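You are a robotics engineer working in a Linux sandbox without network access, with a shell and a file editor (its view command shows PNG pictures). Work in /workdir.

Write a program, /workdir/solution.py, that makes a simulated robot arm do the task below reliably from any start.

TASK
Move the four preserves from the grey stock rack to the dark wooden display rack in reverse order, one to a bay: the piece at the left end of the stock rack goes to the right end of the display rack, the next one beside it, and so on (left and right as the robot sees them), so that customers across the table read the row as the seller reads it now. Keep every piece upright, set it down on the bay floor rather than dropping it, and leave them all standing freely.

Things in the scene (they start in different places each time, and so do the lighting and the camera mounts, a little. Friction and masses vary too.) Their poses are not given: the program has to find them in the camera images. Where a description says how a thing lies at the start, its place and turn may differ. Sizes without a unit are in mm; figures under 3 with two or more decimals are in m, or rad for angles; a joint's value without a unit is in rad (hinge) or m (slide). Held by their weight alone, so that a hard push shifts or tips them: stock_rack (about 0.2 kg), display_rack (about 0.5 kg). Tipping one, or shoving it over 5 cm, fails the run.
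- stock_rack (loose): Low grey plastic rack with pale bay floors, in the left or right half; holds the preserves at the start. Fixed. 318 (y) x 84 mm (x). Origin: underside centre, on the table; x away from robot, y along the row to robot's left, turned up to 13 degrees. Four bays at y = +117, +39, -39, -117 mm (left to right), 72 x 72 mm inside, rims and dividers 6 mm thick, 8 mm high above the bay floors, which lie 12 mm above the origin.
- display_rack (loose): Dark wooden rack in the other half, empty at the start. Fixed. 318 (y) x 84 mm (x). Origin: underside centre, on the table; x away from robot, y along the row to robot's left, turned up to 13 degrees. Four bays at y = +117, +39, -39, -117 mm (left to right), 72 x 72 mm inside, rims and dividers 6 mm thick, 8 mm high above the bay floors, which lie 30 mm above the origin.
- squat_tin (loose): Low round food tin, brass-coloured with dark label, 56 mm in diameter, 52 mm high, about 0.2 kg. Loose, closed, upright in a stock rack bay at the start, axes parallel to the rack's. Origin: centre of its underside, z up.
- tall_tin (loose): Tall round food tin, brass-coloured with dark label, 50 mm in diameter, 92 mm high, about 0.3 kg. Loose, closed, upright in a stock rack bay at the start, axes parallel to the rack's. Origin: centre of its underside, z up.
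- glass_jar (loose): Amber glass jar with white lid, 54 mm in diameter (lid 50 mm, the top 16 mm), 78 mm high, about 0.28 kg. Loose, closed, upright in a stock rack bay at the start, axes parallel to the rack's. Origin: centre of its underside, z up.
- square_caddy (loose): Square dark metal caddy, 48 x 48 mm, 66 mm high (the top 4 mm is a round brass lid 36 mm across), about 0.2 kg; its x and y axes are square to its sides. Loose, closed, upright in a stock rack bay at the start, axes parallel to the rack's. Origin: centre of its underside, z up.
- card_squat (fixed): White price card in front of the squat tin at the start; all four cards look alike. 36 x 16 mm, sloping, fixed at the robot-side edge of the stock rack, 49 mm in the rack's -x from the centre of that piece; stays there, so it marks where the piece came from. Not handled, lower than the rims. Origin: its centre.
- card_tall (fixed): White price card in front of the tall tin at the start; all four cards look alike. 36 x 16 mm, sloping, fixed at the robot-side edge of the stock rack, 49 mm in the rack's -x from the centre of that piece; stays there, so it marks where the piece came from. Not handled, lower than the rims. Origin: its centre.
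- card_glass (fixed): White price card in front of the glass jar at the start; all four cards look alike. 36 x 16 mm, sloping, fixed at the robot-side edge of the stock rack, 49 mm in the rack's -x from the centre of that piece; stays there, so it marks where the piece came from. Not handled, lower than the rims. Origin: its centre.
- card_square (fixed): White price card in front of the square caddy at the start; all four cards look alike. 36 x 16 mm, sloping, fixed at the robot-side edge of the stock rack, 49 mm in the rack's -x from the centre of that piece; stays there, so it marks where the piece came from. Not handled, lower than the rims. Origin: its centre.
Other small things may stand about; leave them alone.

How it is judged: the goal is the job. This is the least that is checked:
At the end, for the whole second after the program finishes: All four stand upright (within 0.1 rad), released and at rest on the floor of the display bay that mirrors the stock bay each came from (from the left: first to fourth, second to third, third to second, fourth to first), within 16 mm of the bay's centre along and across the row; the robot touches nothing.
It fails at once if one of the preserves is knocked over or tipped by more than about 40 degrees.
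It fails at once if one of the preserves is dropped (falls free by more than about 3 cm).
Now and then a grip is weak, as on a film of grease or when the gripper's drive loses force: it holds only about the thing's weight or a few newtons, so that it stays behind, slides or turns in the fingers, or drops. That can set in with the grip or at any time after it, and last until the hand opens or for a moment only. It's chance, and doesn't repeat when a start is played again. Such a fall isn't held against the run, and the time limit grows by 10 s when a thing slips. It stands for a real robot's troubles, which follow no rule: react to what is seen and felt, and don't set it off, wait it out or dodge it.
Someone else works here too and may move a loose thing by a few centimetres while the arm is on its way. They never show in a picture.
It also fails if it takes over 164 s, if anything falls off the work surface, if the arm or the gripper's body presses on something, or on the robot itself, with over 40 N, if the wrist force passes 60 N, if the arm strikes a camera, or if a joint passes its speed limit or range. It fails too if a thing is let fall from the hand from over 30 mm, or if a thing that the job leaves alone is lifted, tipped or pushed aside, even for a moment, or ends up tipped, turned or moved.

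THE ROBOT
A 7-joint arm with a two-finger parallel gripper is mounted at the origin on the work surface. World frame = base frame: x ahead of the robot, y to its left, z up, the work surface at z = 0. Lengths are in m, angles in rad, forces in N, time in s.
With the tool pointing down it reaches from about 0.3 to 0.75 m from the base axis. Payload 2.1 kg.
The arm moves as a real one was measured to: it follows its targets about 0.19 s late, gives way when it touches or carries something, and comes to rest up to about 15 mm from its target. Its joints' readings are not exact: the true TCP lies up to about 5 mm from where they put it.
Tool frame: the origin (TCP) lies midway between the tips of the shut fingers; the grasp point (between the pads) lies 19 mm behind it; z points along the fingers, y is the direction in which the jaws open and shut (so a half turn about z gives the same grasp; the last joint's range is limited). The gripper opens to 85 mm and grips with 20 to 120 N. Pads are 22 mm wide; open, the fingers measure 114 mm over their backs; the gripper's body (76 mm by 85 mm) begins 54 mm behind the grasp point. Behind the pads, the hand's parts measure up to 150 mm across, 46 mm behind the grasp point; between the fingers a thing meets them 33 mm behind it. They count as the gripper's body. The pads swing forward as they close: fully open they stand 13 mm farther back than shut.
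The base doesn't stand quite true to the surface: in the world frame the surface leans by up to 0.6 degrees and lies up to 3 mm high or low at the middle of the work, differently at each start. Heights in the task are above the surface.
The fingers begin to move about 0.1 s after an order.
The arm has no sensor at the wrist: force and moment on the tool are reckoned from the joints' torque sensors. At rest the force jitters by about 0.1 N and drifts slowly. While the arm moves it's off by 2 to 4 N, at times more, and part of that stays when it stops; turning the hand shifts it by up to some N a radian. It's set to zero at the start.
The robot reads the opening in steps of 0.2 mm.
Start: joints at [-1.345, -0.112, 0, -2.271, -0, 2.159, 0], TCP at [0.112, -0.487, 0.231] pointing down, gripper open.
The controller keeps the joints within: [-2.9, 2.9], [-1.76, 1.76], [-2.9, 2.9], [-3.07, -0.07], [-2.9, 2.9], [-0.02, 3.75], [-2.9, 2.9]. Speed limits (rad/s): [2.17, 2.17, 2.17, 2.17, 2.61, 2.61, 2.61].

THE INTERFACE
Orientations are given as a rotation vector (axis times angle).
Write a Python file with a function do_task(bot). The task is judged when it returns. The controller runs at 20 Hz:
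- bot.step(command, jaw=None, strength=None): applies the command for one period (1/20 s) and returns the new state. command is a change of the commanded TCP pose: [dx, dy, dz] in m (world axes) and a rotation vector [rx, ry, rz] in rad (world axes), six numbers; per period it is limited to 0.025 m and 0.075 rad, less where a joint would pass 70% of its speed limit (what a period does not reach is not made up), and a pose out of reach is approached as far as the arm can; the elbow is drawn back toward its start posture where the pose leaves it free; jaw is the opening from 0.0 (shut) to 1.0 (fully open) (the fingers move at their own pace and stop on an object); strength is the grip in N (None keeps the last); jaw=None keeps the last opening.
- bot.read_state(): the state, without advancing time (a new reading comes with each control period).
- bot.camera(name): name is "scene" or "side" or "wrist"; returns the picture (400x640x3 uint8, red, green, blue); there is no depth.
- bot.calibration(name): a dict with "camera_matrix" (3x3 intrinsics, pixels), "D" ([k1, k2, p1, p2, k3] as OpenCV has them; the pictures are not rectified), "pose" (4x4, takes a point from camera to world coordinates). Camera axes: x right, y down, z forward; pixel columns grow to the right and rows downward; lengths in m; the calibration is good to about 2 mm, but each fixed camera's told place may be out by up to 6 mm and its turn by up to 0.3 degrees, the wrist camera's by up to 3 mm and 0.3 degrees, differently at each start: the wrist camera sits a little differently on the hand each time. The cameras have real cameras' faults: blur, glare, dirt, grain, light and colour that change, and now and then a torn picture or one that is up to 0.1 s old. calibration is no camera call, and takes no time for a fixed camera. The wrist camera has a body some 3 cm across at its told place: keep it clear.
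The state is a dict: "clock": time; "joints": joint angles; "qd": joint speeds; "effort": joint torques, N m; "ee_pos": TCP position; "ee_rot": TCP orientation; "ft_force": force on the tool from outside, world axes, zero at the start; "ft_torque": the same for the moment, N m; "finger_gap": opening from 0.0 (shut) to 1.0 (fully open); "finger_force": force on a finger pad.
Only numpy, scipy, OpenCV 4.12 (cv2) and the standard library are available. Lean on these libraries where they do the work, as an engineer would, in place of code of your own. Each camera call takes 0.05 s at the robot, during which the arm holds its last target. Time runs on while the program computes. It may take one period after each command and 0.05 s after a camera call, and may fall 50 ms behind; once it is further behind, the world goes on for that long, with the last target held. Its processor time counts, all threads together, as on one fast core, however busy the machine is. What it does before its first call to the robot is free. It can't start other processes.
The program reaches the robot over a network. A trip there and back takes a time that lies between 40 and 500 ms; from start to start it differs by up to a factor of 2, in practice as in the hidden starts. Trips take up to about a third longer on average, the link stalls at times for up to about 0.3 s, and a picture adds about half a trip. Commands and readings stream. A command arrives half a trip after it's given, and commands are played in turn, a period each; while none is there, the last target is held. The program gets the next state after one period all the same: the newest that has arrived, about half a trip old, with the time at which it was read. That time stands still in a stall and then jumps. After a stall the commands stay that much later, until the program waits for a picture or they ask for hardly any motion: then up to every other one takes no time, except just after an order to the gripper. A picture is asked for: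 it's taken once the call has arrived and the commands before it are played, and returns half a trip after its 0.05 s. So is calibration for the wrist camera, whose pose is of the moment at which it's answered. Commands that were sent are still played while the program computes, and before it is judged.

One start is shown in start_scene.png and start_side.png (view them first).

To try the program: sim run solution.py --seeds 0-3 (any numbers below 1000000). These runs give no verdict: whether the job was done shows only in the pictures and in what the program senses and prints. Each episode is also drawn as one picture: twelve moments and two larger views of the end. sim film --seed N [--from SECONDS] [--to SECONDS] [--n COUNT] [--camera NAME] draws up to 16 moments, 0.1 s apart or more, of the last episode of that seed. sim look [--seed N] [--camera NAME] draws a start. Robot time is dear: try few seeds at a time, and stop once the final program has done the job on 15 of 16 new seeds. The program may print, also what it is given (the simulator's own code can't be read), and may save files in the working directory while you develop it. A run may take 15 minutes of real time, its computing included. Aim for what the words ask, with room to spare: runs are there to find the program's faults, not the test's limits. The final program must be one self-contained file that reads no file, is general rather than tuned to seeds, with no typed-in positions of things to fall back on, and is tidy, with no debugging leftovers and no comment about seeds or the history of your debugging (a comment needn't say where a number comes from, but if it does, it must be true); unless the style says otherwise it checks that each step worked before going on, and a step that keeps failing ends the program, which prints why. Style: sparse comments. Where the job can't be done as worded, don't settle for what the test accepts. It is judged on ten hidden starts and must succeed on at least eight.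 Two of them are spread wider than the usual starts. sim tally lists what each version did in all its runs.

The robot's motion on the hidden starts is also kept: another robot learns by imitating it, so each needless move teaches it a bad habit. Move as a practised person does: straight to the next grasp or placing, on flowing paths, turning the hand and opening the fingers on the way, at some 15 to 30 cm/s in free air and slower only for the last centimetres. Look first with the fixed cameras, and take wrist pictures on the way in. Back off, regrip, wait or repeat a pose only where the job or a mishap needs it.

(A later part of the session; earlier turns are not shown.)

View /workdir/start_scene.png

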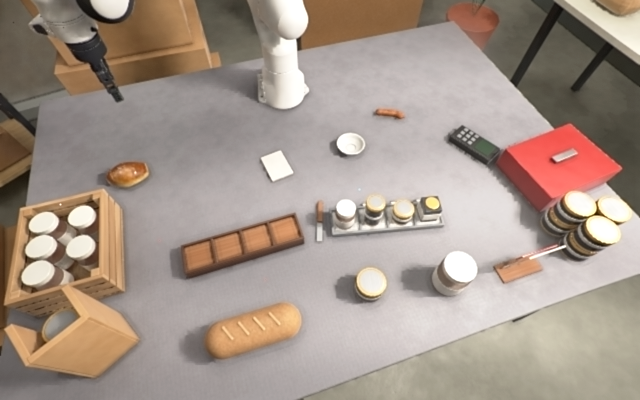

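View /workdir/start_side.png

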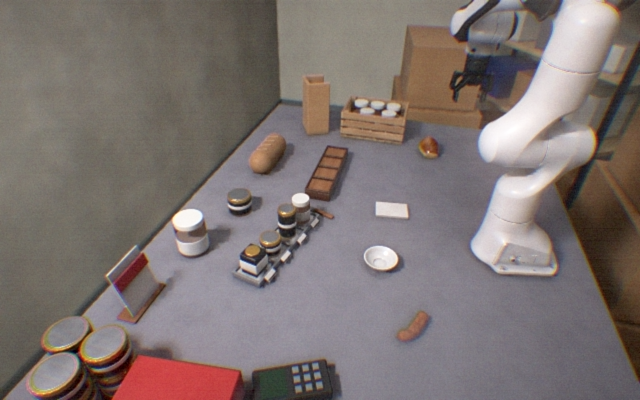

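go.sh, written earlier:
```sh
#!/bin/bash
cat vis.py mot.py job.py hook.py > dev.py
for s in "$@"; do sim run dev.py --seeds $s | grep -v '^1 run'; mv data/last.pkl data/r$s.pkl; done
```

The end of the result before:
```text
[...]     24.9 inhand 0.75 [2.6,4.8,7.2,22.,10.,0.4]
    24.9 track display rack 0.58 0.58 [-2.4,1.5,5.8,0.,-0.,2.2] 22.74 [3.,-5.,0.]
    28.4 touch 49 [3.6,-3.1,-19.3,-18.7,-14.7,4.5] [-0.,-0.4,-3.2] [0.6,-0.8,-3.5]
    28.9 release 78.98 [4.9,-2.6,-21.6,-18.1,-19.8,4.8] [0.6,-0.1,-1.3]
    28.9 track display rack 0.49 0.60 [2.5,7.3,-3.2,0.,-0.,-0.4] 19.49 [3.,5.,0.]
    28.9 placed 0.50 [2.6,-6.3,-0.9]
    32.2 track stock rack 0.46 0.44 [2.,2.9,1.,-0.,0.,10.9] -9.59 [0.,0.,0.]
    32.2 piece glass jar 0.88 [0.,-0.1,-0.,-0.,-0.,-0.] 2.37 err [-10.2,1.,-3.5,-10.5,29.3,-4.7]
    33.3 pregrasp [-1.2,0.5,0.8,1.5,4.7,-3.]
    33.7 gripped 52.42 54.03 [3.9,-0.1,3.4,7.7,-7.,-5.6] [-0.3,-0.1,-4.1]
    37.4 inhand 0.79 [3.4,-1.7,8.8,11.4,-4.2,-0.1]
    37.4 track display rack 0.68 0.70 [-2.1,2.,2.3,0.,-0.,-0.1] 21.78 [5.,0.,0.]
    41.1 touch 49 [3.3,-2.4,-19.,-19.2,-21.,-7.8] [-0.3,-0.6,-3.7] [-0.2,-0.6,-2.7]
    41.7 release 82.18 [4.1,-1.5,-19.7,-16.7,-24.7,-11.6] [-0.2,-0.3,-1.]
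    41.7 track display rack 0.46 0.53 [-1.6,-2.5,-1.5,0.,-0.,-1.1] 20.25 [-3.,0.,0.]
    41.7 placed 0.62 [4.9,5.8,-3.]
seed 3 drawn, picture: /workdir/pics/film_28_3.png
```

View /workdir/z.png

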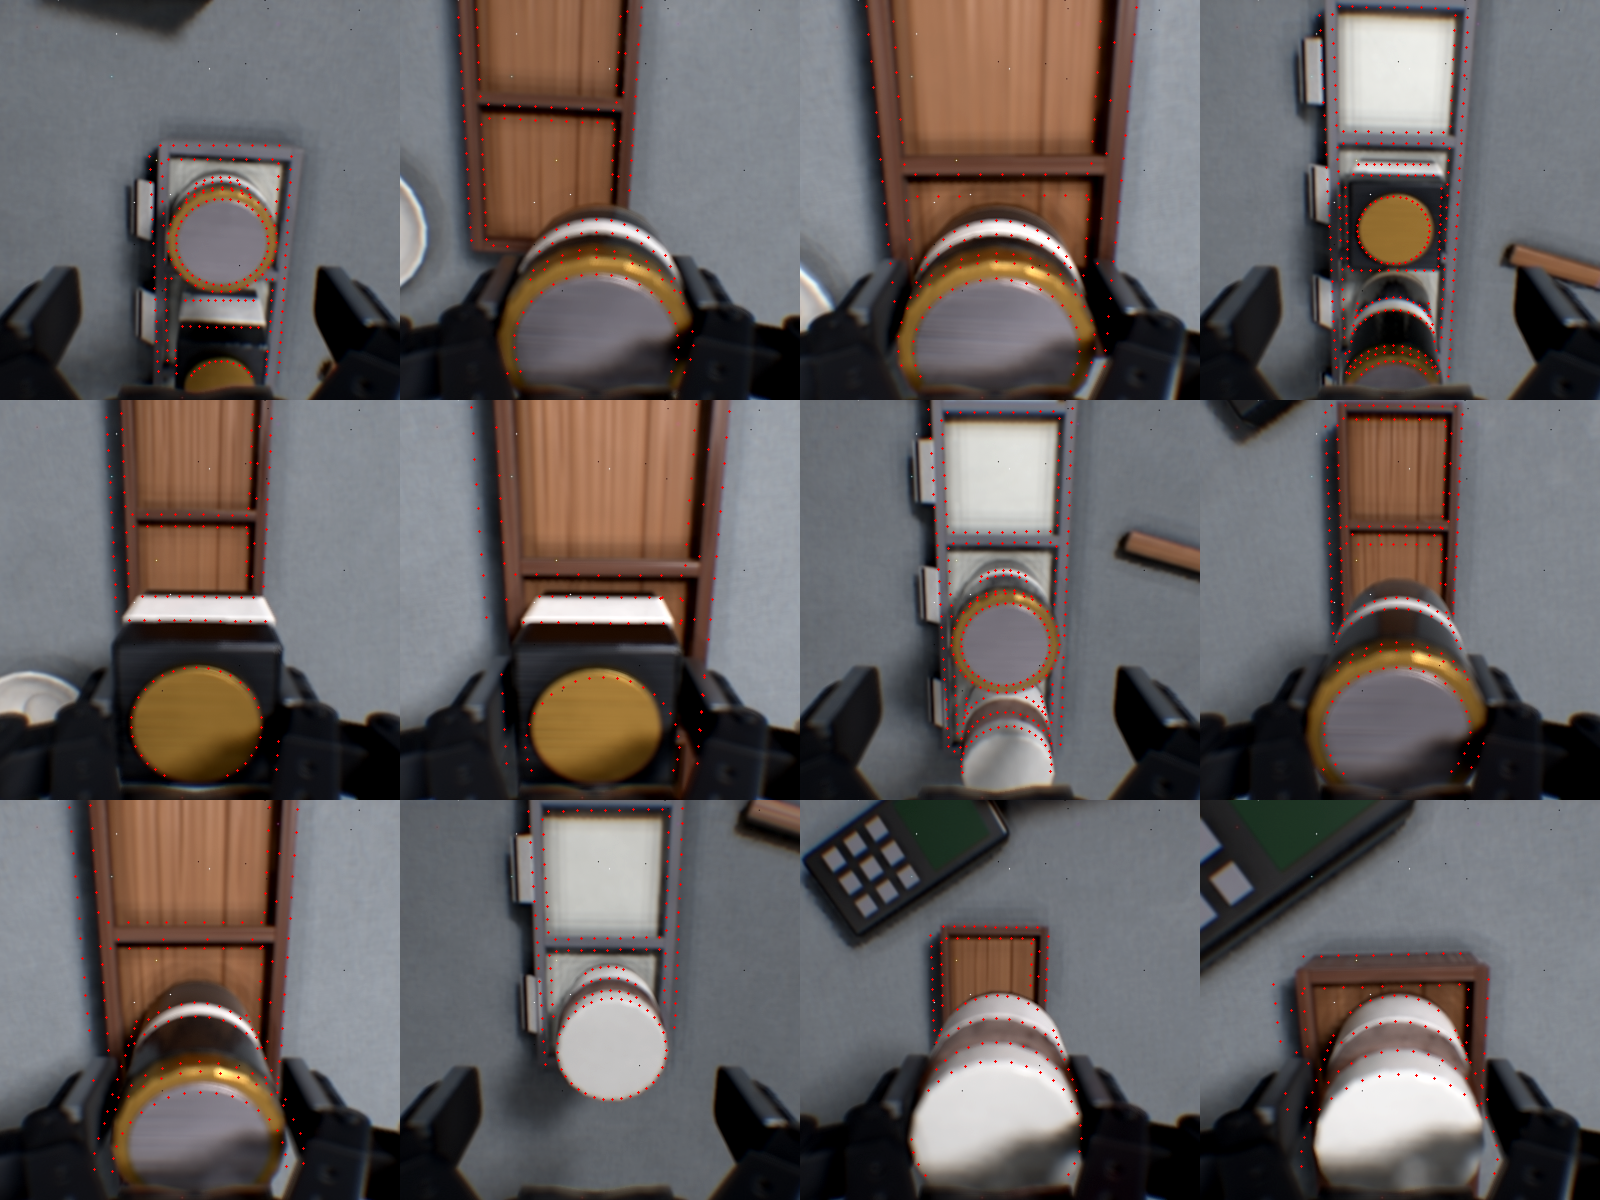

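```bash
cd /workdir; cat > t3.py <<'E'
import pickle,sys,numpy as np
from scipy.spatial.transform import Rotation as R
np.set_printoptions(suppress=True,linewidth=170)
L=pickle.load(open(f'data/r{sys.argv[1]}.pkl','rb'));p0=L['wrist_state']['ee_pos']
DH=[(0,.333,0),(0,0,-1),(0,.316,1),(.0825,0,1),(-.0825,.384,-1),(0,0,1),(.088,0,1)]
def fk(q):
    T=np.eye(4)
    for (a,d,al),t in zip(DH,q):
        A=np.eye(4);A[:3,:3]=R.from_euler('XZ',[al*np.pi/2,t]).as_matrix();A[:3,3]=[a,0,0]+A[:3,2]*d;T=T@A
    return T
pk={k:s for n,im,s,k in L['pics']}
for i,(p,k,s) in enumerate(L['steps']):
    if i%250==0: print('tool',np.linalg.inv(fk(s['joints']))@np.r_[s['ee_pos'],1])
    if not float(sys.argv[2])<s['clock']<float(sys.argv[3]): continue
    if i in pk: q=pk[i];print('PIC %.2f'%q['clock'],(q['ee_pos']*1e3).round(1),((fk(q['joints']+q['qd']*.01)-fk(q['joints']))@[0,0,.28,1]*1e5).round())
    print('%.2f'%s['clock'],((p0+p[:3])*1e3).round(1),(s['ee_pos']*1e3).round(1),s['ft_force'].round(1),round(s['finger_gap']*85,1),round(s['finger_force'],1),k or '')
E
python3 t3.py 3 2.9 9.3
```

```text
tool [ 0.     -0.      0.2804  1.    ]
2.92 [455. -44. 141.] [ 386.5 -119.6  158.5] [-0.4 -1.3 -1.9] 84.9 0.0 
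2.98 [463.4 -33.2 138.1] [ 396.1 -106.2  156.2] [-0.1 -1.7 -1. ] 84.9 0.0 
3.03 [471.7 -22.5 134.6] [404.3 -95.  154.4] [-0.2 -0.5 -1.3] 84.9 0.0 
3.08 [479.8 -12.  130.6] [412.5 -84.2 152.6] [-0.5 -1.  -1.7] 84.9 0.0 
3.13 [487.2  -2.5 125.8] [420.6 -73.7 150.8] [-0.7 -2.2 -1.1] 84.9 0.0 
3.18 [493.5   5.6 120.5] [428.7 -63.4 148.9] [-0.7 -0.5 -1.1] 84.9 0.0 
3.23 [498.1  11.6 114.7] [436.9 -53.1 146.9] [-0.9 -0.7 -1. ] 84.9 0.0 
3.28 [501.   15.3 108.9] [445.  -42.9 144.6] [ 0.4 -0.5 -0.4] 84.9 0.0 
3.33 [502.4  17.1 103.9] [451.8 -34.5 142.5] [-1.3 -0.9 -1.2] 84.9 0.0 
3.38 [502.7  17.5 100.5] [461.1 -22.9 139. ] [-0.9 -0.6 -1.1] 84.9 0.0 
3.43 [502.8  17.5  98.7] [468.7 -13.4 135.3] [-0.1 -0.8 -0.3] 84.9 0.0 
3.48 [502.8  17.6  98.1] [475.7  -4.3 130.8] [ 1.1 -0.3 -0.3] 84.9 0.0 
3.53 [502.8  17.6  98. ] [481.6   3.9 125.6] [ 0.4 -0.3 -0.1] 84.9 0.0 
PIC 3.81 [492.8  19.4  98.2] [  7. -12. -48.   0.]
3.86 [502.9  17.5  97.6] [493.1  18.7  96.3] [-1.  -0.3 -2. ] 84.9 0.0 
3.91 [503.4  17.4  96.4] [493.5  18.   95.5] [-0.3 -0.1 -1.6] 84.9 0.0 
3.96 [504.4  17.2  93.6] [493.9  17.5  95.5] [ 0.1  0.4 -1.3] 84.9 0.0 
4.01 [505.9  16.8  89.1] [494.4  17.3  95.8] [ 0.3  0.  -1.3] 84.9 0.0 
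4.06 [507.6  16.3  82.5] [494.9  17.3  96.1] [-0.4 -0.  -0.9] 84.9 0.0 
4.11 [509.2  15.7  74.6] [495.2  17.4  96.3] [-0.8 -0.3 -0.2] 84.9 0.0 
4.15 [510.5  15.2  65.8] [495.4  17.3  96.3] [-0.7 -0.5 -0.7] 84.9 0.0 
4.21 [511.3  14.8  56.9] [495.8  17.   96.1] [-0.9  0.1 -0. ] 84.9 0.0 
4.26 [511.8  14.7  47.9] [496.7  16.5  95.3] [-0.5  0.1 -0.1] 84.9 0.0 
4.31 [511.8  14.7  39.4] [498.2  15.8  93.4] [-1.2 -0.5 -0.2] 84.9 0.0 
4.36 [511.6  14.9  31.9] [500.2  15.1  90.2] [-0.4 -1.4  1. ] 84.9 0.0 
4.40 [511.2  15.2  26.2] [502.   14.4  86.2] [-0.7 -0.8  0.9] 84.9 0.0 
4.46 [510.5  15.6  22.3] [503.9  13.6  78.6] [-1.1 -1.4  0.4] 84.9 0.0 
4.50 [510.2  15.8  19.6] [504.7  13.2  71.9] [-0.2 -1.   0.3] 84.9 0.0 
4.56 [509.8  16.1  17.6] [504.9  12.9  61.4] [ 0.  -0.2 -0.9] 84.9 0.0 
4.60 [510.   16.2  16.1] [504.5  12.8  53.4] [ 0.8 -0.3  0.2] 84.9 0.0 
4.66 [510.3  16.2  15.4] [503.2  13.2  42.4] [-0.1 -1.  -1.4] 84.9 0.0 
4.71 [510.9  16.2  15.1] [501.7  13.7  33.9] [-0.5 -0.  -1.5] 84.9 0.0 
4.76 [511.7  16.1  15.1] [500.4  14.3  26.9] [-1.3 -0.3 -2.3] 84.9 0.0 
4.81 [512.6  15.9  15.1] [499.6  14.9  21.4] [-0.2  0.5 -0.9] 84.9 0.0 
4.86 [512.6  15.9  15.1] [499.5  15.3  17.6] [-0.3 -0.7 -1.2] 84.9 0.0 {'jaw': 0.0, 'strength': 50.0}
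4.91 [512.6  15.9  15.1] [499.8  15.5  15.2] [-0.9 -0.5 -2. ] 84.9 0.0 
4.96 [512.6  15.9  15.1] [500.5  15.5  14. ] [-0.8 -1.  -2.2] 84.9 0.0 
5.01 [512.6  15.9  15.1] [501.5  15.4  13.6] [-0.6 -0.9 -2. ] 84.9 0.0 
5.05 [512.6  15.9  15.1] [502.4  15.3  13.8] [ 0.4 -0.8 -1.7] 84.9 0.0 
5.10 [512.6  15.9  15.1] [503.5  15.2  14.1] [ 0.7 -1.  -0.9] 79.4 0.0 
5.15 [512.6  15.9  15.1] [504.4  15.1  14.4] [ 0.1 -0.7 -1.5] 72.8 0.0 
5.21 [512.6  15.9  15.1] [505.1  15.   14.5] [-0.3 -0.  -1.9] 64.8 0.0 
5.26 [512.6  15.9  15.1] [507.3  15.2  15.3] [ 0.9 -0.2  3.1] 57.5 2.1 
5.30 [512.6  15.9  15.1] [509.5  15.3  16.4] [ 1.6 -0.3 -1.3] 54.7 53.4 
5.35 [512.6  15.9  15.1] [509.8  15.1  16.3] [-0.1 -0.5 -3.2] 54.7 53.4 
5.41 [512.6  15.9  15.1] [509.7  14.9  16.1] [-1.4 -1.1  3.9] 54.7 54.0 
5.46 [512.6  15.9  15.5] [509.7  14.8  16.1] [-1.2 -0.9  4.1] 54.7 54.1 
5.51 [512.6  15.9  16.9] [509.7  14.8  16.1] [-1.2 -0.8  3.9] 54.7 54.0 
5.55 [512.6  15.9  19.9] [509.7  14.8  16.1] [-0.9 -0.7  3.8] 54.7 54.1 
5.61 [512.6  15.9  24.7] [509.7  14.9  16.1] [-0.7 -0.7  3.7] 54.7 54.0 
5.65 [512.6  15.9  31.7] [509.7  14.9  16.1] [-0.5 -0.6  3.5] 54.7 54.0 
5.71 [512.6  15.9  40.7] [509.7  14.9  16.1] [-0.1 -0.6  3.3] 54.7 54.1 
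5.76 [512.6  15.9  51.4] [509.7  14.9  16.2] [ 0.2 -0.8  2.2] 54.7 54.0 
5.81 [512.5  16.   62.7] [509.7  15.   16.3] [ 0.7 -1.2 -0.1] 54.7 53.8 
5.86 [512.2  17.5  73.5] [509.8  15.2  16.4] [ 0.6 -1.2 -3.7] 54.7 53.5 
5.91 [511.3  21.2  83.2] [510.   15.5  16.9] [-0.6 -0.7 -5.3] 54.7 53.5 
5.96 [510.   27.   91.4] [510.7  16.   18.6] [ 1.  -1.1 -5.3] 54.7 53.4 
6.01 [508.1  35.   98. ] [511.3  16.1  22.1] [-0.6  0.6 -5.1] 54.7 53.4 
6.06 [505.8  44.7 103. ] [511.8  15.8  27.8] [-0.6 -0.2 -4.4] 54.7 53.4 
6.11 [503.1  56.3 106.6] [512.5  15.4  35.8] [-0.5 -0.4 -4.7] 54.7 53.4 
6.16 [500.1  69.2 108.8] [513.4  15.5  45.6] [ 0.6 -2.  -3.7] 54.7 53.4 
6.21 [496.9  82.7 109.6] [514.1  16.8  56.3] [ 0.1 -3.1 -3.9] 54.7 53.4 
6.25 [493.7  96.4 109.6] [514.5  19.2  65.5] [ 1.3 -2.7 -3.4] 54.7 53.4 
6.30 [490.5 109.9 109.3] [514.5  23.9  76. ] [ 0.8 -2.7 -2.6] 54.7 53.4 
6.36 [487.5 122.9 108.6] [514.2  32.4  86.7] [ 0.7 -2.9 -2.7] 54.7 53.4 
6.41 [484.8 134.5 107.4] [513.1  42.4  94.1] [ 0.8 -2.8 -1. ] 54.7 53.4 
6.46 [482.5 144.3 105.7] [511.2  54.6  99.4] [ 1.6 -1.9 -1.2] 54.7 53.4 
6.51 [480.7 151.9 103.5] [508.2  68.6 102.5] [ 0.7 -2.  -1. ] 54.7 53.4 
6.56 [479.5 157.2 100.8] [504.5  83.8 103.9] [ 0.2 -1.4 -1.8] 54.7 53.4 
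6.61 [478.9 159.7  97.8] [500.1  99.2 103.9] [ 0.8  0.  -2.3] 54.7 53.4 
6.66 [478.8 160.3  95.8] [495.3 114.2 103. ] [ 0.3 -0.7 -3.3] 54.7 53.4 
6.71 [478.7 160.4  94.9] [490.3 127.8 101.8] [ 0.5  0.7 -3.6] 54.7 53.4 
6.76 [478.7 160.4  94.7] [485.4 139.5 100.7] [ 0.6  0.2 -3.4] 54.7 53.4 
PIC 7.03 [471.8 163.   93.8] [ -7.  -9. -23.   0.]
7.14 [478.4 160.5  94.5] [471.6 160.5  91.8] [-0.2 -1.1 -3.7] 54.7 53.4 
7.19 [477.6 162.1  94.1] [471.8 159.4  91.3] [ 0.4 -0.7 -3.4] 54.7 53.4 
7.23 [475.5 164.8  93.1] [471.9 158.7  91.2] [ 1.1 -1.1 -3.5] 54.7 53.4 
7.29 [472.3 168.6  91. ] [472.  158.2  91.1] [ 0.1 -1.3 -3.4] 54.7 53.4 
7.32 [468.1 173.3  87.2] [472.1 158.1  91.1] [ 0.1 -0.8 -3.6] 54.7 53.4 
7.32 [463.6 178.2  81.3] [472.1 158.1  91.1] [ 0.1 -0.8 -3.6] 54.7 53.4 
7.44 [459.5 182.9  73.7] [472.  158.2  91.1] [-0.4 -1.2 -3.7] 54.7 53.4 
7.49 [455.8 187.   65.7] [471.8 158.9  91. ] [ 0.2 -2.2 -3.6] 54.7 53.4 
7.54 [453.5 189.6  58.4] [471.2 160.3  90.6] [ 0.9 -1.1 -2.9] 54.7 53.4 
7.59 [452.3 190.9  52.7] [470.  162.4  89.9] [ 1.1 -2.2 -2.4] 54.7 53.4 
7.64 [451.8 191.2  48.7] [468.3 165.3  88.6] [ 0.9 -1.7 -2.8] 54.7 53.4 
7.69 [452.  190.5  45.9] [465.8 168.9  86.3] [ 1.  -1.8 -2.3] 54.7 53.4 
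7.74 [451.7 190.3  43.6] [462.7 173.1  82.6] [ 0.2 -1.8 -2.9] 54.7 53.4 
7.78 [451.2 190.4  41.4] [459.5 176.9  78.4] [ 0.4 -0.9 -2.6] 54.7 53.4 
7.84 [451.6 189.4  39.1] [454.6 182.3  71.1] [-0.4 -0.6 -2.7] 54.7 53.4 
7.89 [452.1 188.5  37.3] [450.3 186.4  64.2] [-1.1 -0.8 -3.2] 54.7 53.4 
7.93 [452.6 187.8  35.8] [447.3 188.9  58.5] [-0.5  0.6 -2.6] 54.7 53.4 
7.98 [453.2 187.3  35.2] [444.5 190.8  52.2] [-1.5  0.6 -4. ] 54.7 53.4 
8.04 [454.1 186.8  34.9] [442.7 191.4  46.1] [-0.4 -0.1 -3.3] 54.7 53.4 
8.09 [455.1 186.2  34.4] [442.2 191.   42. ] [-0.8 -0.7 -2.8] 54.7 53.5 
8.13 [455.9 185.7  33.9] [443.  190.7  41.1] [ 0.1 -0.7 -2.4] 54.7 53.9 
8.19 [456.2 185.5  33.4] [444.1 189.3  40.4] [-0.2 -1.7 -3.4] 54.7 53.9 
8.24 [456.2 185.5  32.9] [444.6 187.7  39. ] [-0.  -0.7 -3.3] 54.7 53.9 
8.29 [456.2 185.5  32.4] [445.  186.1  37.3] [ 0.3 -0.7 -3.3] 54.7 53.9 
8.34 [456.2 185.5  31.9] [445.4 184.7  35.5] [-0.3 -1.3 -3. ] 54.7 53.9 
8.39 [456.2 185.5  31.4] [445.8 183.7  34.3] [-4.  -1.   9.4] 54.7 55.3 
8.44 [456.2 185.5  31.4] [447.1 183.7  34.7] [-0.3 -0.3 -2.4] 54.7 54.1 {'jaw': 1.0}
8.49 [456.2 185.5  31.4] [447.7 183.4  34.6] [-2.1 -0.3  0.3] 54.7 54.2 
8.54 [456.2 185.5  31.4] [448.  183.3  34.6] [-1.6 -0.4  0.1] 54.7 54.2 
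8.59 [456.2 185.5  31.4] [448.2 183.2  34.6] [-1.6 -0.2  0.9] 54.7 54.2 
PIC 8.91 [448.7 182.2  32.6] [ 0. -3. -7.  0.]
9.02 [456.2 185.5  31.8] [448.7 182.   32.1] [ 0.  -0.  -1.3] 84.9 0.0 
9.07 [456.2 185.5  33.2] [448.7 182.   32.1] [-0.   0.3 -1.4] 84.9 0.0 
9.12 [456.2 185.5  36.2] [448.7 182.   32.1] [ 0.1  0.1 -1.3] 84.9 0.0 
9.17 [456.2 185.5  41. ] [448.7 182.   32.1] [-0.1  0.1 -1.3] 84.9 0.0 
9.22 [456.2 185.5  48. ] [448.8 182.   32.1] [-0.3  0.2 -1.3] 84.9 0.0 
9.27 [456.2 185.5  57. ] [448.8 181.9  32.1] [-0.4 -0.1 -1.2] 84.9 0.0 
tool [-0.      0.      0.2804  1.    ]
tool [-0.      0.      0.2804  1.    ]
tool [-0.      0.      0.2804  1.    ]
```

```bash
cd /workdir; cat > t4.py <<'E'
exec(open('vis.py').read()+open('mot.py').read())
import pickle,sys
from dbg import *
np.set_printoptions(suppress=True,linewidth=170,precision=2)
L=pickle.load(open('data/r3.pkl','rb'))
P=lambda s:nudged(np.eye(4),np.r_[s['ee_pos'],s['ee_rot']])
mount=np.linalg.inv(P(L['wrist_state']))@L['wrist']['pose']
ims=[]
for i in (2,3,5,6,8,9):
    n,im,s,k=L['pics'][i]
    hand=np.zeros((400,640),'u1');hand[170:]=1
    v=View(im,L['wrist'],P(s)@mount,1.8,hand)
    di=Rack('d',.03,COOLER)
    out=[]
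    for z in np.arange(-.016,.021,.004):
        di.pose=pose_of([.468,.302,z],np.radians(-9.8))
        sc=v.search([di],(),shift_grid(.01,.001));out.append((sc,di.pose))
    print(i,s['ee_pos'],np.array([o[0] for o in out]))
    di.pose=max(out,key=lambda o:o[0])[1];print(di.pose[:3,3]*1e3)
    ims.append(draw(v,[di],(),None,k=2)[:400,340:940])
    w=cv2.resize(np.clip(v.tone[...,1]*200+80,0,255).astype('u1'),None,fx=2,fy=2)[:400,340:940];ims.append(np.dstack([w]*3))
sheet(ims,4)
E
python3 t4.py
```

View /workdir/z.png

```text
2 [0.47 0.16 0.09] [0.52 0.63 0.67 0.62 0.5  0.47 0.45 0.49 0.45 0.39]
[467. 300.  -8.]
3 [0.45 0.18 0.03] [0.44 0.46 0.46 0.59 0.69 0.47 0.5  0.57 0.42 0.46]
[470. 294.   0.]
5 [0.46 0.26 0.12] [0.63 0.58 0.53 0.52 0.56 0.61 0.59 0.52 0.4  0.36]
[465. 306. -16.]
6 [0.46 0.26 0.05] [0.54 0.49 0.43 0.53 0.61 0.5  0.53 0.52 0.54 0.4 ]
[469. 295.   0.]
8 [0.47 0.34 0.18] [0.64 0.62 0.6  0.56 0.52 0.57 0.58 0.59 0.56 0.51]
[467. 302. -16.]
9 [0.47 0.33 0.08] [0.5  0.4  0.43 0.54 0.54 0.44 0.48 0.49 0.49 0.43]
[468. 297.   0.]
```

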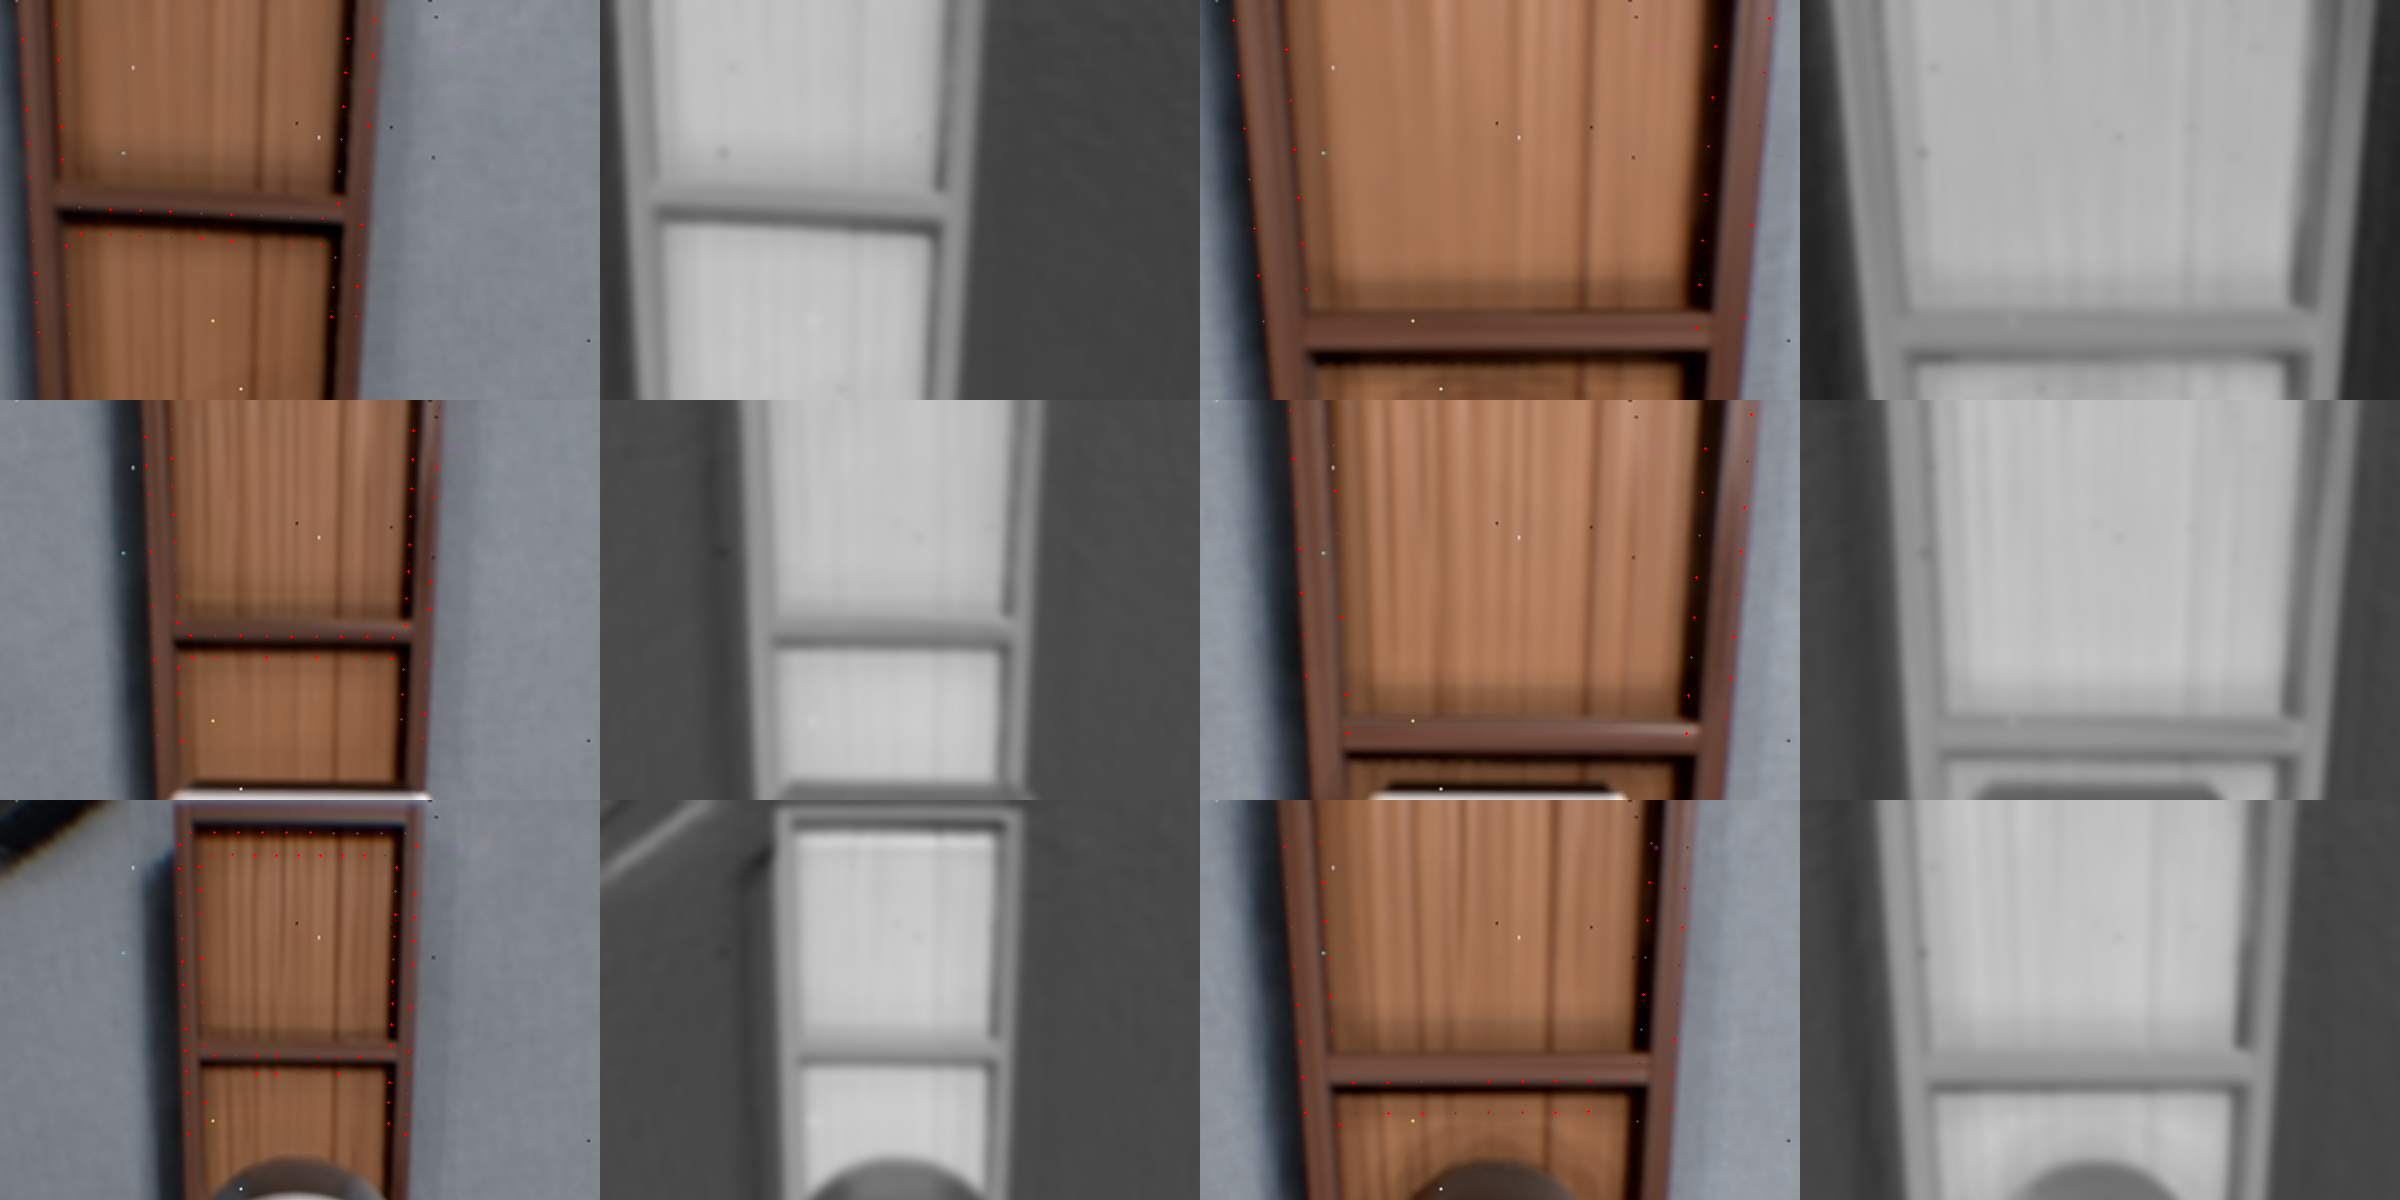

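```bash
cd /workdir; python3 - <<'E'
s=open('vis.py').read()
s=s.replace("FROM_WOOD = (0.4, -0.9)","TO_WOOD, FROM_WOOD = (0.5, 0.87), (-0.5, -0.87)")
s=s.replace("name, floor, outline):\n        self.name, self.floor, self.outline = name, floor, outline","name, floor, outline, inline):\n        self.name, self.floor, self.outline, self.inline = name, floor, outline, inline")
s=s.replace("b + shift, out, DARKER)","b + shift, out, self.inline)").replace("out, LIGHTER, 0.016)","out, np.negative(self.inline), 0.016)")
s=s.replace("TO_WOOD, FROM_WOOD = (0.5, 0.87), (-0.5, -0.87)","FROM_WOOD = (-0.5, -0.87)")
open('vis.py','w').write(s)
s=open('job.py').read()
s=s.replace('0.012, ANY)','0.012, ANY, DARKER)').replace('0.030, FROM_WOOD)','0.030, COOLER, FROM_WOOD)')
s=s.replace("arm.hold(max(0, 7 - arm.delay))","arm.hold(3)").replace("hover[2, 3] + 0.015","hover[2, 3] + 0.02")
s=s.replace("0.18, 0.008, (0","0.16, 0.010, (0").replace("0.18, 0.014, (0","0.16, 0.014, (0")
s=s.replace("raised(arm.target, -0.0005)","raised(arm.target, -0.001)")
open('job.py','w').write(s)
s=open('mot.py').read()
s=s.replace("CRUISE, ACCELERATION = 0.28, 0.8","CRUISE, ACCELERATION, BRAKING = 0.28, 0.8, 0.5")
s=s.replace("    pace = np.sqrt((limit + 2 * ACCELERATION * np.abs(run[:, None] - run)).min(1))","    past = run[:, None] - run\n    pace = np.sqrt((limit + 2 * np.maximum(ACCELERATION * past, -BRAKING * past)).min(1))")
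s=s.replace("+= 0.25 *","+= 0.18 *")
open('mot.py','w').write(s)
E
./go.sh 3 0; python3 show.py 0
```

View /workdir/z.png

```text
seed 3: ran (41.98 s, 0.93 s of it while the program computed)
  peaks (forces smoothed over 0.04 s; joint_speed as a share of its limit): {'wrist_N': 11.08, 'joint_speed': 0.39}; upsets: ['display_rack was moved 25 mm at 3.6 s']
  printed:
    left to right: squat tin, square caddy, tall tin, glass jar
    4.1 track stock rack 0.58 0.64 [1.5,-6.1,-3.4,0.,0.,5.6] -3.41 [0.,0.,0.]
    4.1 piece squat tin 0.92 [-0.,0.2,0.9,0.,0.,0.] 9.52 err [-8.7,-0.9,-2.,4.9,21.6,1.]
    5.4 pregrasp [-2.5,1.4,1.7,4.7,8.1,0.9]
    5.8 gripped 54.71 54.07 [1.3,0.,2.7,-6.8,0.6,5.2] [1.5,-0.5,-2.7]
    7.7 inhand 0.87 [1.2,2.1,2.,9.4,7.3,-0.1]
    7.7 track display rack 0.47 0.80 [-10.4,21.9,0.3,0.,-0.,-30.4] 0.31 [3.,0.,0.]
    9.0 touch 5 [-0.7,-2.2,-0.6,1.3,3.8,-3.4] [-0.3,-0.3,-3.6] [-0.7,-0.5,0.8]
    9.5 release 84.01 [1.3,-1.5,-2.1,-0.1,-5.2,-1.1] [-1.1,-0.6,-1.1]
    9.5 track display rack 0.70 0.76 [-1.5,2.6,0.7,0.,-0.,1.9] 0.99 [3.,-3.,0.]
    9.5 placed 0.86 [2.8,-3.6,-2.2]
    11.8 track stock rack 0.45 0.47 [-2.2,3.1,1.7,-0.,0.,-6.8] -1.70 [0.,0.,0.]
    11.8 piece square caddy 0.83 [3.,1.1,1.8,-0.,-0.,-6.6] 12.11 err [-8.7,-2.2,-2.,-16.2,21.8,-8.1]
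    13.2 pregrasp [0.,-0.8,1.2,-1.5,5.4,0.6]
    13.6 gripped 47.16 54.09 [1.7,-0.3,2.2,1.,-0.3,0.] [0.5,-0.1,-4.4]
    16.2 inhand 0.85 [2.1,1.2,3.,-6.4,0.3,-12.6]
    16.3 track display rack 0.70 0.69 [-0.7,-3.7,1.7,0.,-0.,-9.2] 2.70 [3.,0.,0.]
    17.9 touch 11 [2.5,1.3,0.5,0.2,-2.7,1.] [0.2,-0.5,-3.5] [-0.3,-0.8,1.]
    18.4 release 76.46 [3.1,1.1,-4.1,-1.1,-7.3,1.7] [1.3,-1.2,-0.7]
    18.4 track display rack 0.58 0.73 [-2.2,-0.1,-3.4,0.,-0.,5.3] -0.66 [3.,0.,0.]
    18.4 placed 0.74 [4.9,2.3,1.4]
    21.2 track stock rack 0.45 0.52 [1.9,0.2,-2.2,-0.,-0.,-2.8] -3.93 [0.,0.,0.]
    21.2 piece tall tin 0.94 [-0.1,0.4,0.7,0.,0.,-0.] 8.82 err [-9.,-0.5,-2.,-13.1,24.3,-5.8]
    22.4 pregrasp [-0.6,0.2,0.6,-1.,5.4,-0.1]
    22.8 gripped 48.76 53.03 [2.1,0.1,1.7,3.4,-0.6,-1.9] [-0.8,0.4,-1.4]
    26.1 inhand 0.82 [2.2,0.,2.7,11.8,-2.8,-0.1]
    26.1 track display rack 0.72 0.81 [1.4,2.9,3.7,0.,-0.,-3.7] 3.08 [3.,0.,0.]
    27.8 touch 12 [3.1,1.1,-1.9,-3.2,-0.7,1.8] [-0.,-0.5,-3.7] [-3.3,-4.1,4.9]
    28.3 release 77.83 [5.,1.2,-4.,-5.,-9.,2.8] [0.6,-1.4,-0.8]
    28.3 track display rack 0.71 0.75 [-1.6,5.5,-1.5,0.,-0.,2.8] 1.55 [3.,5.,0.]
    28.3 placed 0.81 [7.7,-3.5,-1.5]
    31.7 track stock rack 0.56 0.56 [2.9,-5.7,-0.6,-0.,0.,-13.5] -4.56 [0.,0.,0.]
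    31.7 piece glass jar 0.80 [1.4,2.,1.8,-0.,-0.,0.] 9.26 err [-7.9,2.,-3.,-8.7,25.9,-2.3]
    32.9 pregrasp [-0.2,0.9,1.9,-0.6,5.3,1.1]
    33.3 gripped 51.97 54.07 [3.3,0.1,3.7,4.4,-3.6,-1.8] [0.3,0.2,-3.3]
    37.1 inhand 0.76 [3.1,-0.1,3.1,3.5,-1.4,-0.]
    37.2 track display rack 0.74 0.85 [-0.5,-4.7,0.4,-0.,-0.,-5.2] 1.94 [3.,0.,0.]
    39.1 touch 11 [1.6,-1.,0.4,-8.5,-7.7,4.8] [0.1,-1.3,-4.3] [-0.8,-0.9,2.]
    39.5 release 80.81 [3.2,-0.7,-2.2,-9.8,-15.3,3.6] [-0.1,-0.2,-0.1]
    39.6 track display rack 0.72 0.77 [-2.6,3.8,-0.8,0.,-0.,3.] 1.16 [3.,3.,0.]
    39.6 placed 0.76 [8.2,-2.9,0.9]
seed 3 drawn, picture: /workdir/pics/film_29_3.png
seed 0: ran (45.3 s, 0.82 s of it while the program computed)
  peaks (forces smoothed over 0.04 s; joint_speed as a share of its limit): {'wrist_N': 8.48, 'joint_speed': 0.45}
  printed:
    left to right: squat tin, glass jar, tall tin, square caddy
    5.5 track stock rack 0.25 0.35 [17.9,-8.7,6.7,0.,0.,-22.] 6.66 [0.,0.,0.]
    5.5 piece squat tin 0.57 [0.,0.3,0.7,-0.,-0.,0.] 19.32 err [-2.,-4.9,-5.7,-5.3,-2.6,2.3]
    6.7 pregrasp [-4.1,0.1,3.5,-6.7,11.8,-0.9]
    7.1 gripped 54.48 53.93 [-0.1,2.9,5.6,-0.5,5.8,-1.4] [0.,-0.1,-2.2]
    11.2 inhand 0.61 [0.4,1.3,-0.1,1.3,-6.4,-0.1]
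    11.3 track display rack 0.58 0.76 [15.3,-8.5,5.2,0.,0.,-20.4] 5.23 [0.,0.,0.]
    12.8 touch 12 [0.7,2.6,-2.6,9.2,-3.3,8.9] [0.3,0.1,-1.6] [-0.8,1.6,5.3]
    13.3 release 83.79 [2.3,3.,-6.2,13.5,-9.5,6.] [-1.3,-0.9,0.1]
    13.3 track display rack 0.47 0.74 [-2.,5.8,-4.2,0.,-0.,0.2] 1.06 [0.,5.,0.]
    13.3 placed 0.59 [3.7,-0.8,0.9]
    17.2 track stock rack 0.43 0.42 [-1.,-3.3,-0.1,-0.,-0.,3.7] 6.54 [0.,0.,0.]
    17.2 piece glass jar 0.52 [-3.8,3.9,1.4,-0.,0.,0.] 19.98 err [-5.2,-3.2,-3.6,7.1,9.9,4.2]
    18.4 pregrasp [2.1,-0.8,2.,-9.2,7.3,0.7]
    18.9 gripped 51.97 54.62 [3.7,-0.5,2.4,-12.6,-2.5,2.9] [1.5,-0.4,0.3]
    22.3 inhand 0.55 [4.5,4.2,2.3,24.2,-8.5,-0.2]
    22.4 track display rack 0.78 0.78 [0.3,1.6,2.,-0.,0.,4.2] 3.07 [0.,5.,0.]
    23.5 touch 2 [2.1,1.,4.4,7.6,3.5,-6.2] [-0.1,0.4,-2.7] [-1.7,0.6,2.4]
    24.0 release 82.64 [4.8,0.6,3.9,10.1,-10.1,-6.4] [-0.2,0.1,-1.5]
    24.0 track display rack 0.73 0.76 [-0.6,-1.3,0.8,-0.,-0.,-3.6] 3.92 [0.,5.,0.]
    24.1 placed 0.53 [5.9,1.5,2.6]
    27.2 track stock rack 0.39 0.40 [1.9,-1.6,0.8,-0.,0.,-2.6] 7.33 [0.,0.,0.]
    27.2 piece tall tin 0.76 [0.1,0.1,0.2,-0.,-0.,0.] 19.53 err [-7.3,-2.6,-3.1,4.7,17.7,2.8]
    28.4 pregrasp [-0.4,-0.5,1.1,-1.9,7.1,1.2]
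    28.9 gripped 48.53 52.74 [2.1,0.6,2.8,-3.3,0.4,2.2] [0.9,0.2,-2.9]
    32.0 inhand 0.72 [2.9,3.6,-0.4,18.4,-2.4,-0.]
    32.1 track display rack 0.73 0.77 [-1.1,0.2,-1.8,-0.,-0.,3.3] 2.14 [0.,5.,0.]
    33.8 touch 10 [2.7,-0.5,2.7,1.6,-3.7,-0.3] [0.1,0.4,-3.1] [-0.6,0.6,0.9]
    34.3 release 78.75 [2.9,0.3,-2.5,4.5,-7.6,-0.] [0.4,0.3,-0.2]
    34.3 track display rack 0.68 0.80 [-1.4,-0.,-1.7,-0.,-0.,-2.1] 0.42 [0.,5.,0.]
    34.3 placed 0.69 [4.5,0.1,1.9]
    36.8 track stock rack 0.29 0.40 [2.2,3.6,1.7,-0.,-0.,-25.5] 9.07 [0.,0.,0.]
    36.8 piece square caddy 0.78 [-0.2,0.1,0.2,-0.,0.,4.2] 21.23 err [-6.7,-1.2,-3.,2.,28.4,2.6]
    38.0 pregrasp [-1.2,-1.3,1.5,-0.1,4.1,0.1]
    38.4 gripped 46.93 53.98 [0.6,-1.,2.6,-2.3,-2.1,1.6] [1.5,-0.8,-1.4]
    40.9 inhand 0.69 [1.8,2.8,1.8,4.5,-6.,-1.6]
    40.9 track display rack 0.78 0.77 [-0.2,-0.3,0.8,0.,-0.,2.1] 1.23 [0.,5.,0.]
    42.3 touch 2 [2.6,0.2,8.,-1.,-0.1,0.9] [-0.,-0.2,-2.5] [-1.4,-1.,1.6]
    42.8 release 77.38 [2.5,0.2,3.5,1.9,-4.4,-0.4] [0.3,1.2,0.7]
    42.8 track display rack 0.63 0.65 [-1.9,-0.2,-0.2,0.,-0.,-3.7] 1.00 [0.,5.,0.]
    42.9 placed 0.63 [5.2,-0.3,5.4]
seed 0 drawn, picture: /workdir/pics/film_30_0.png
```

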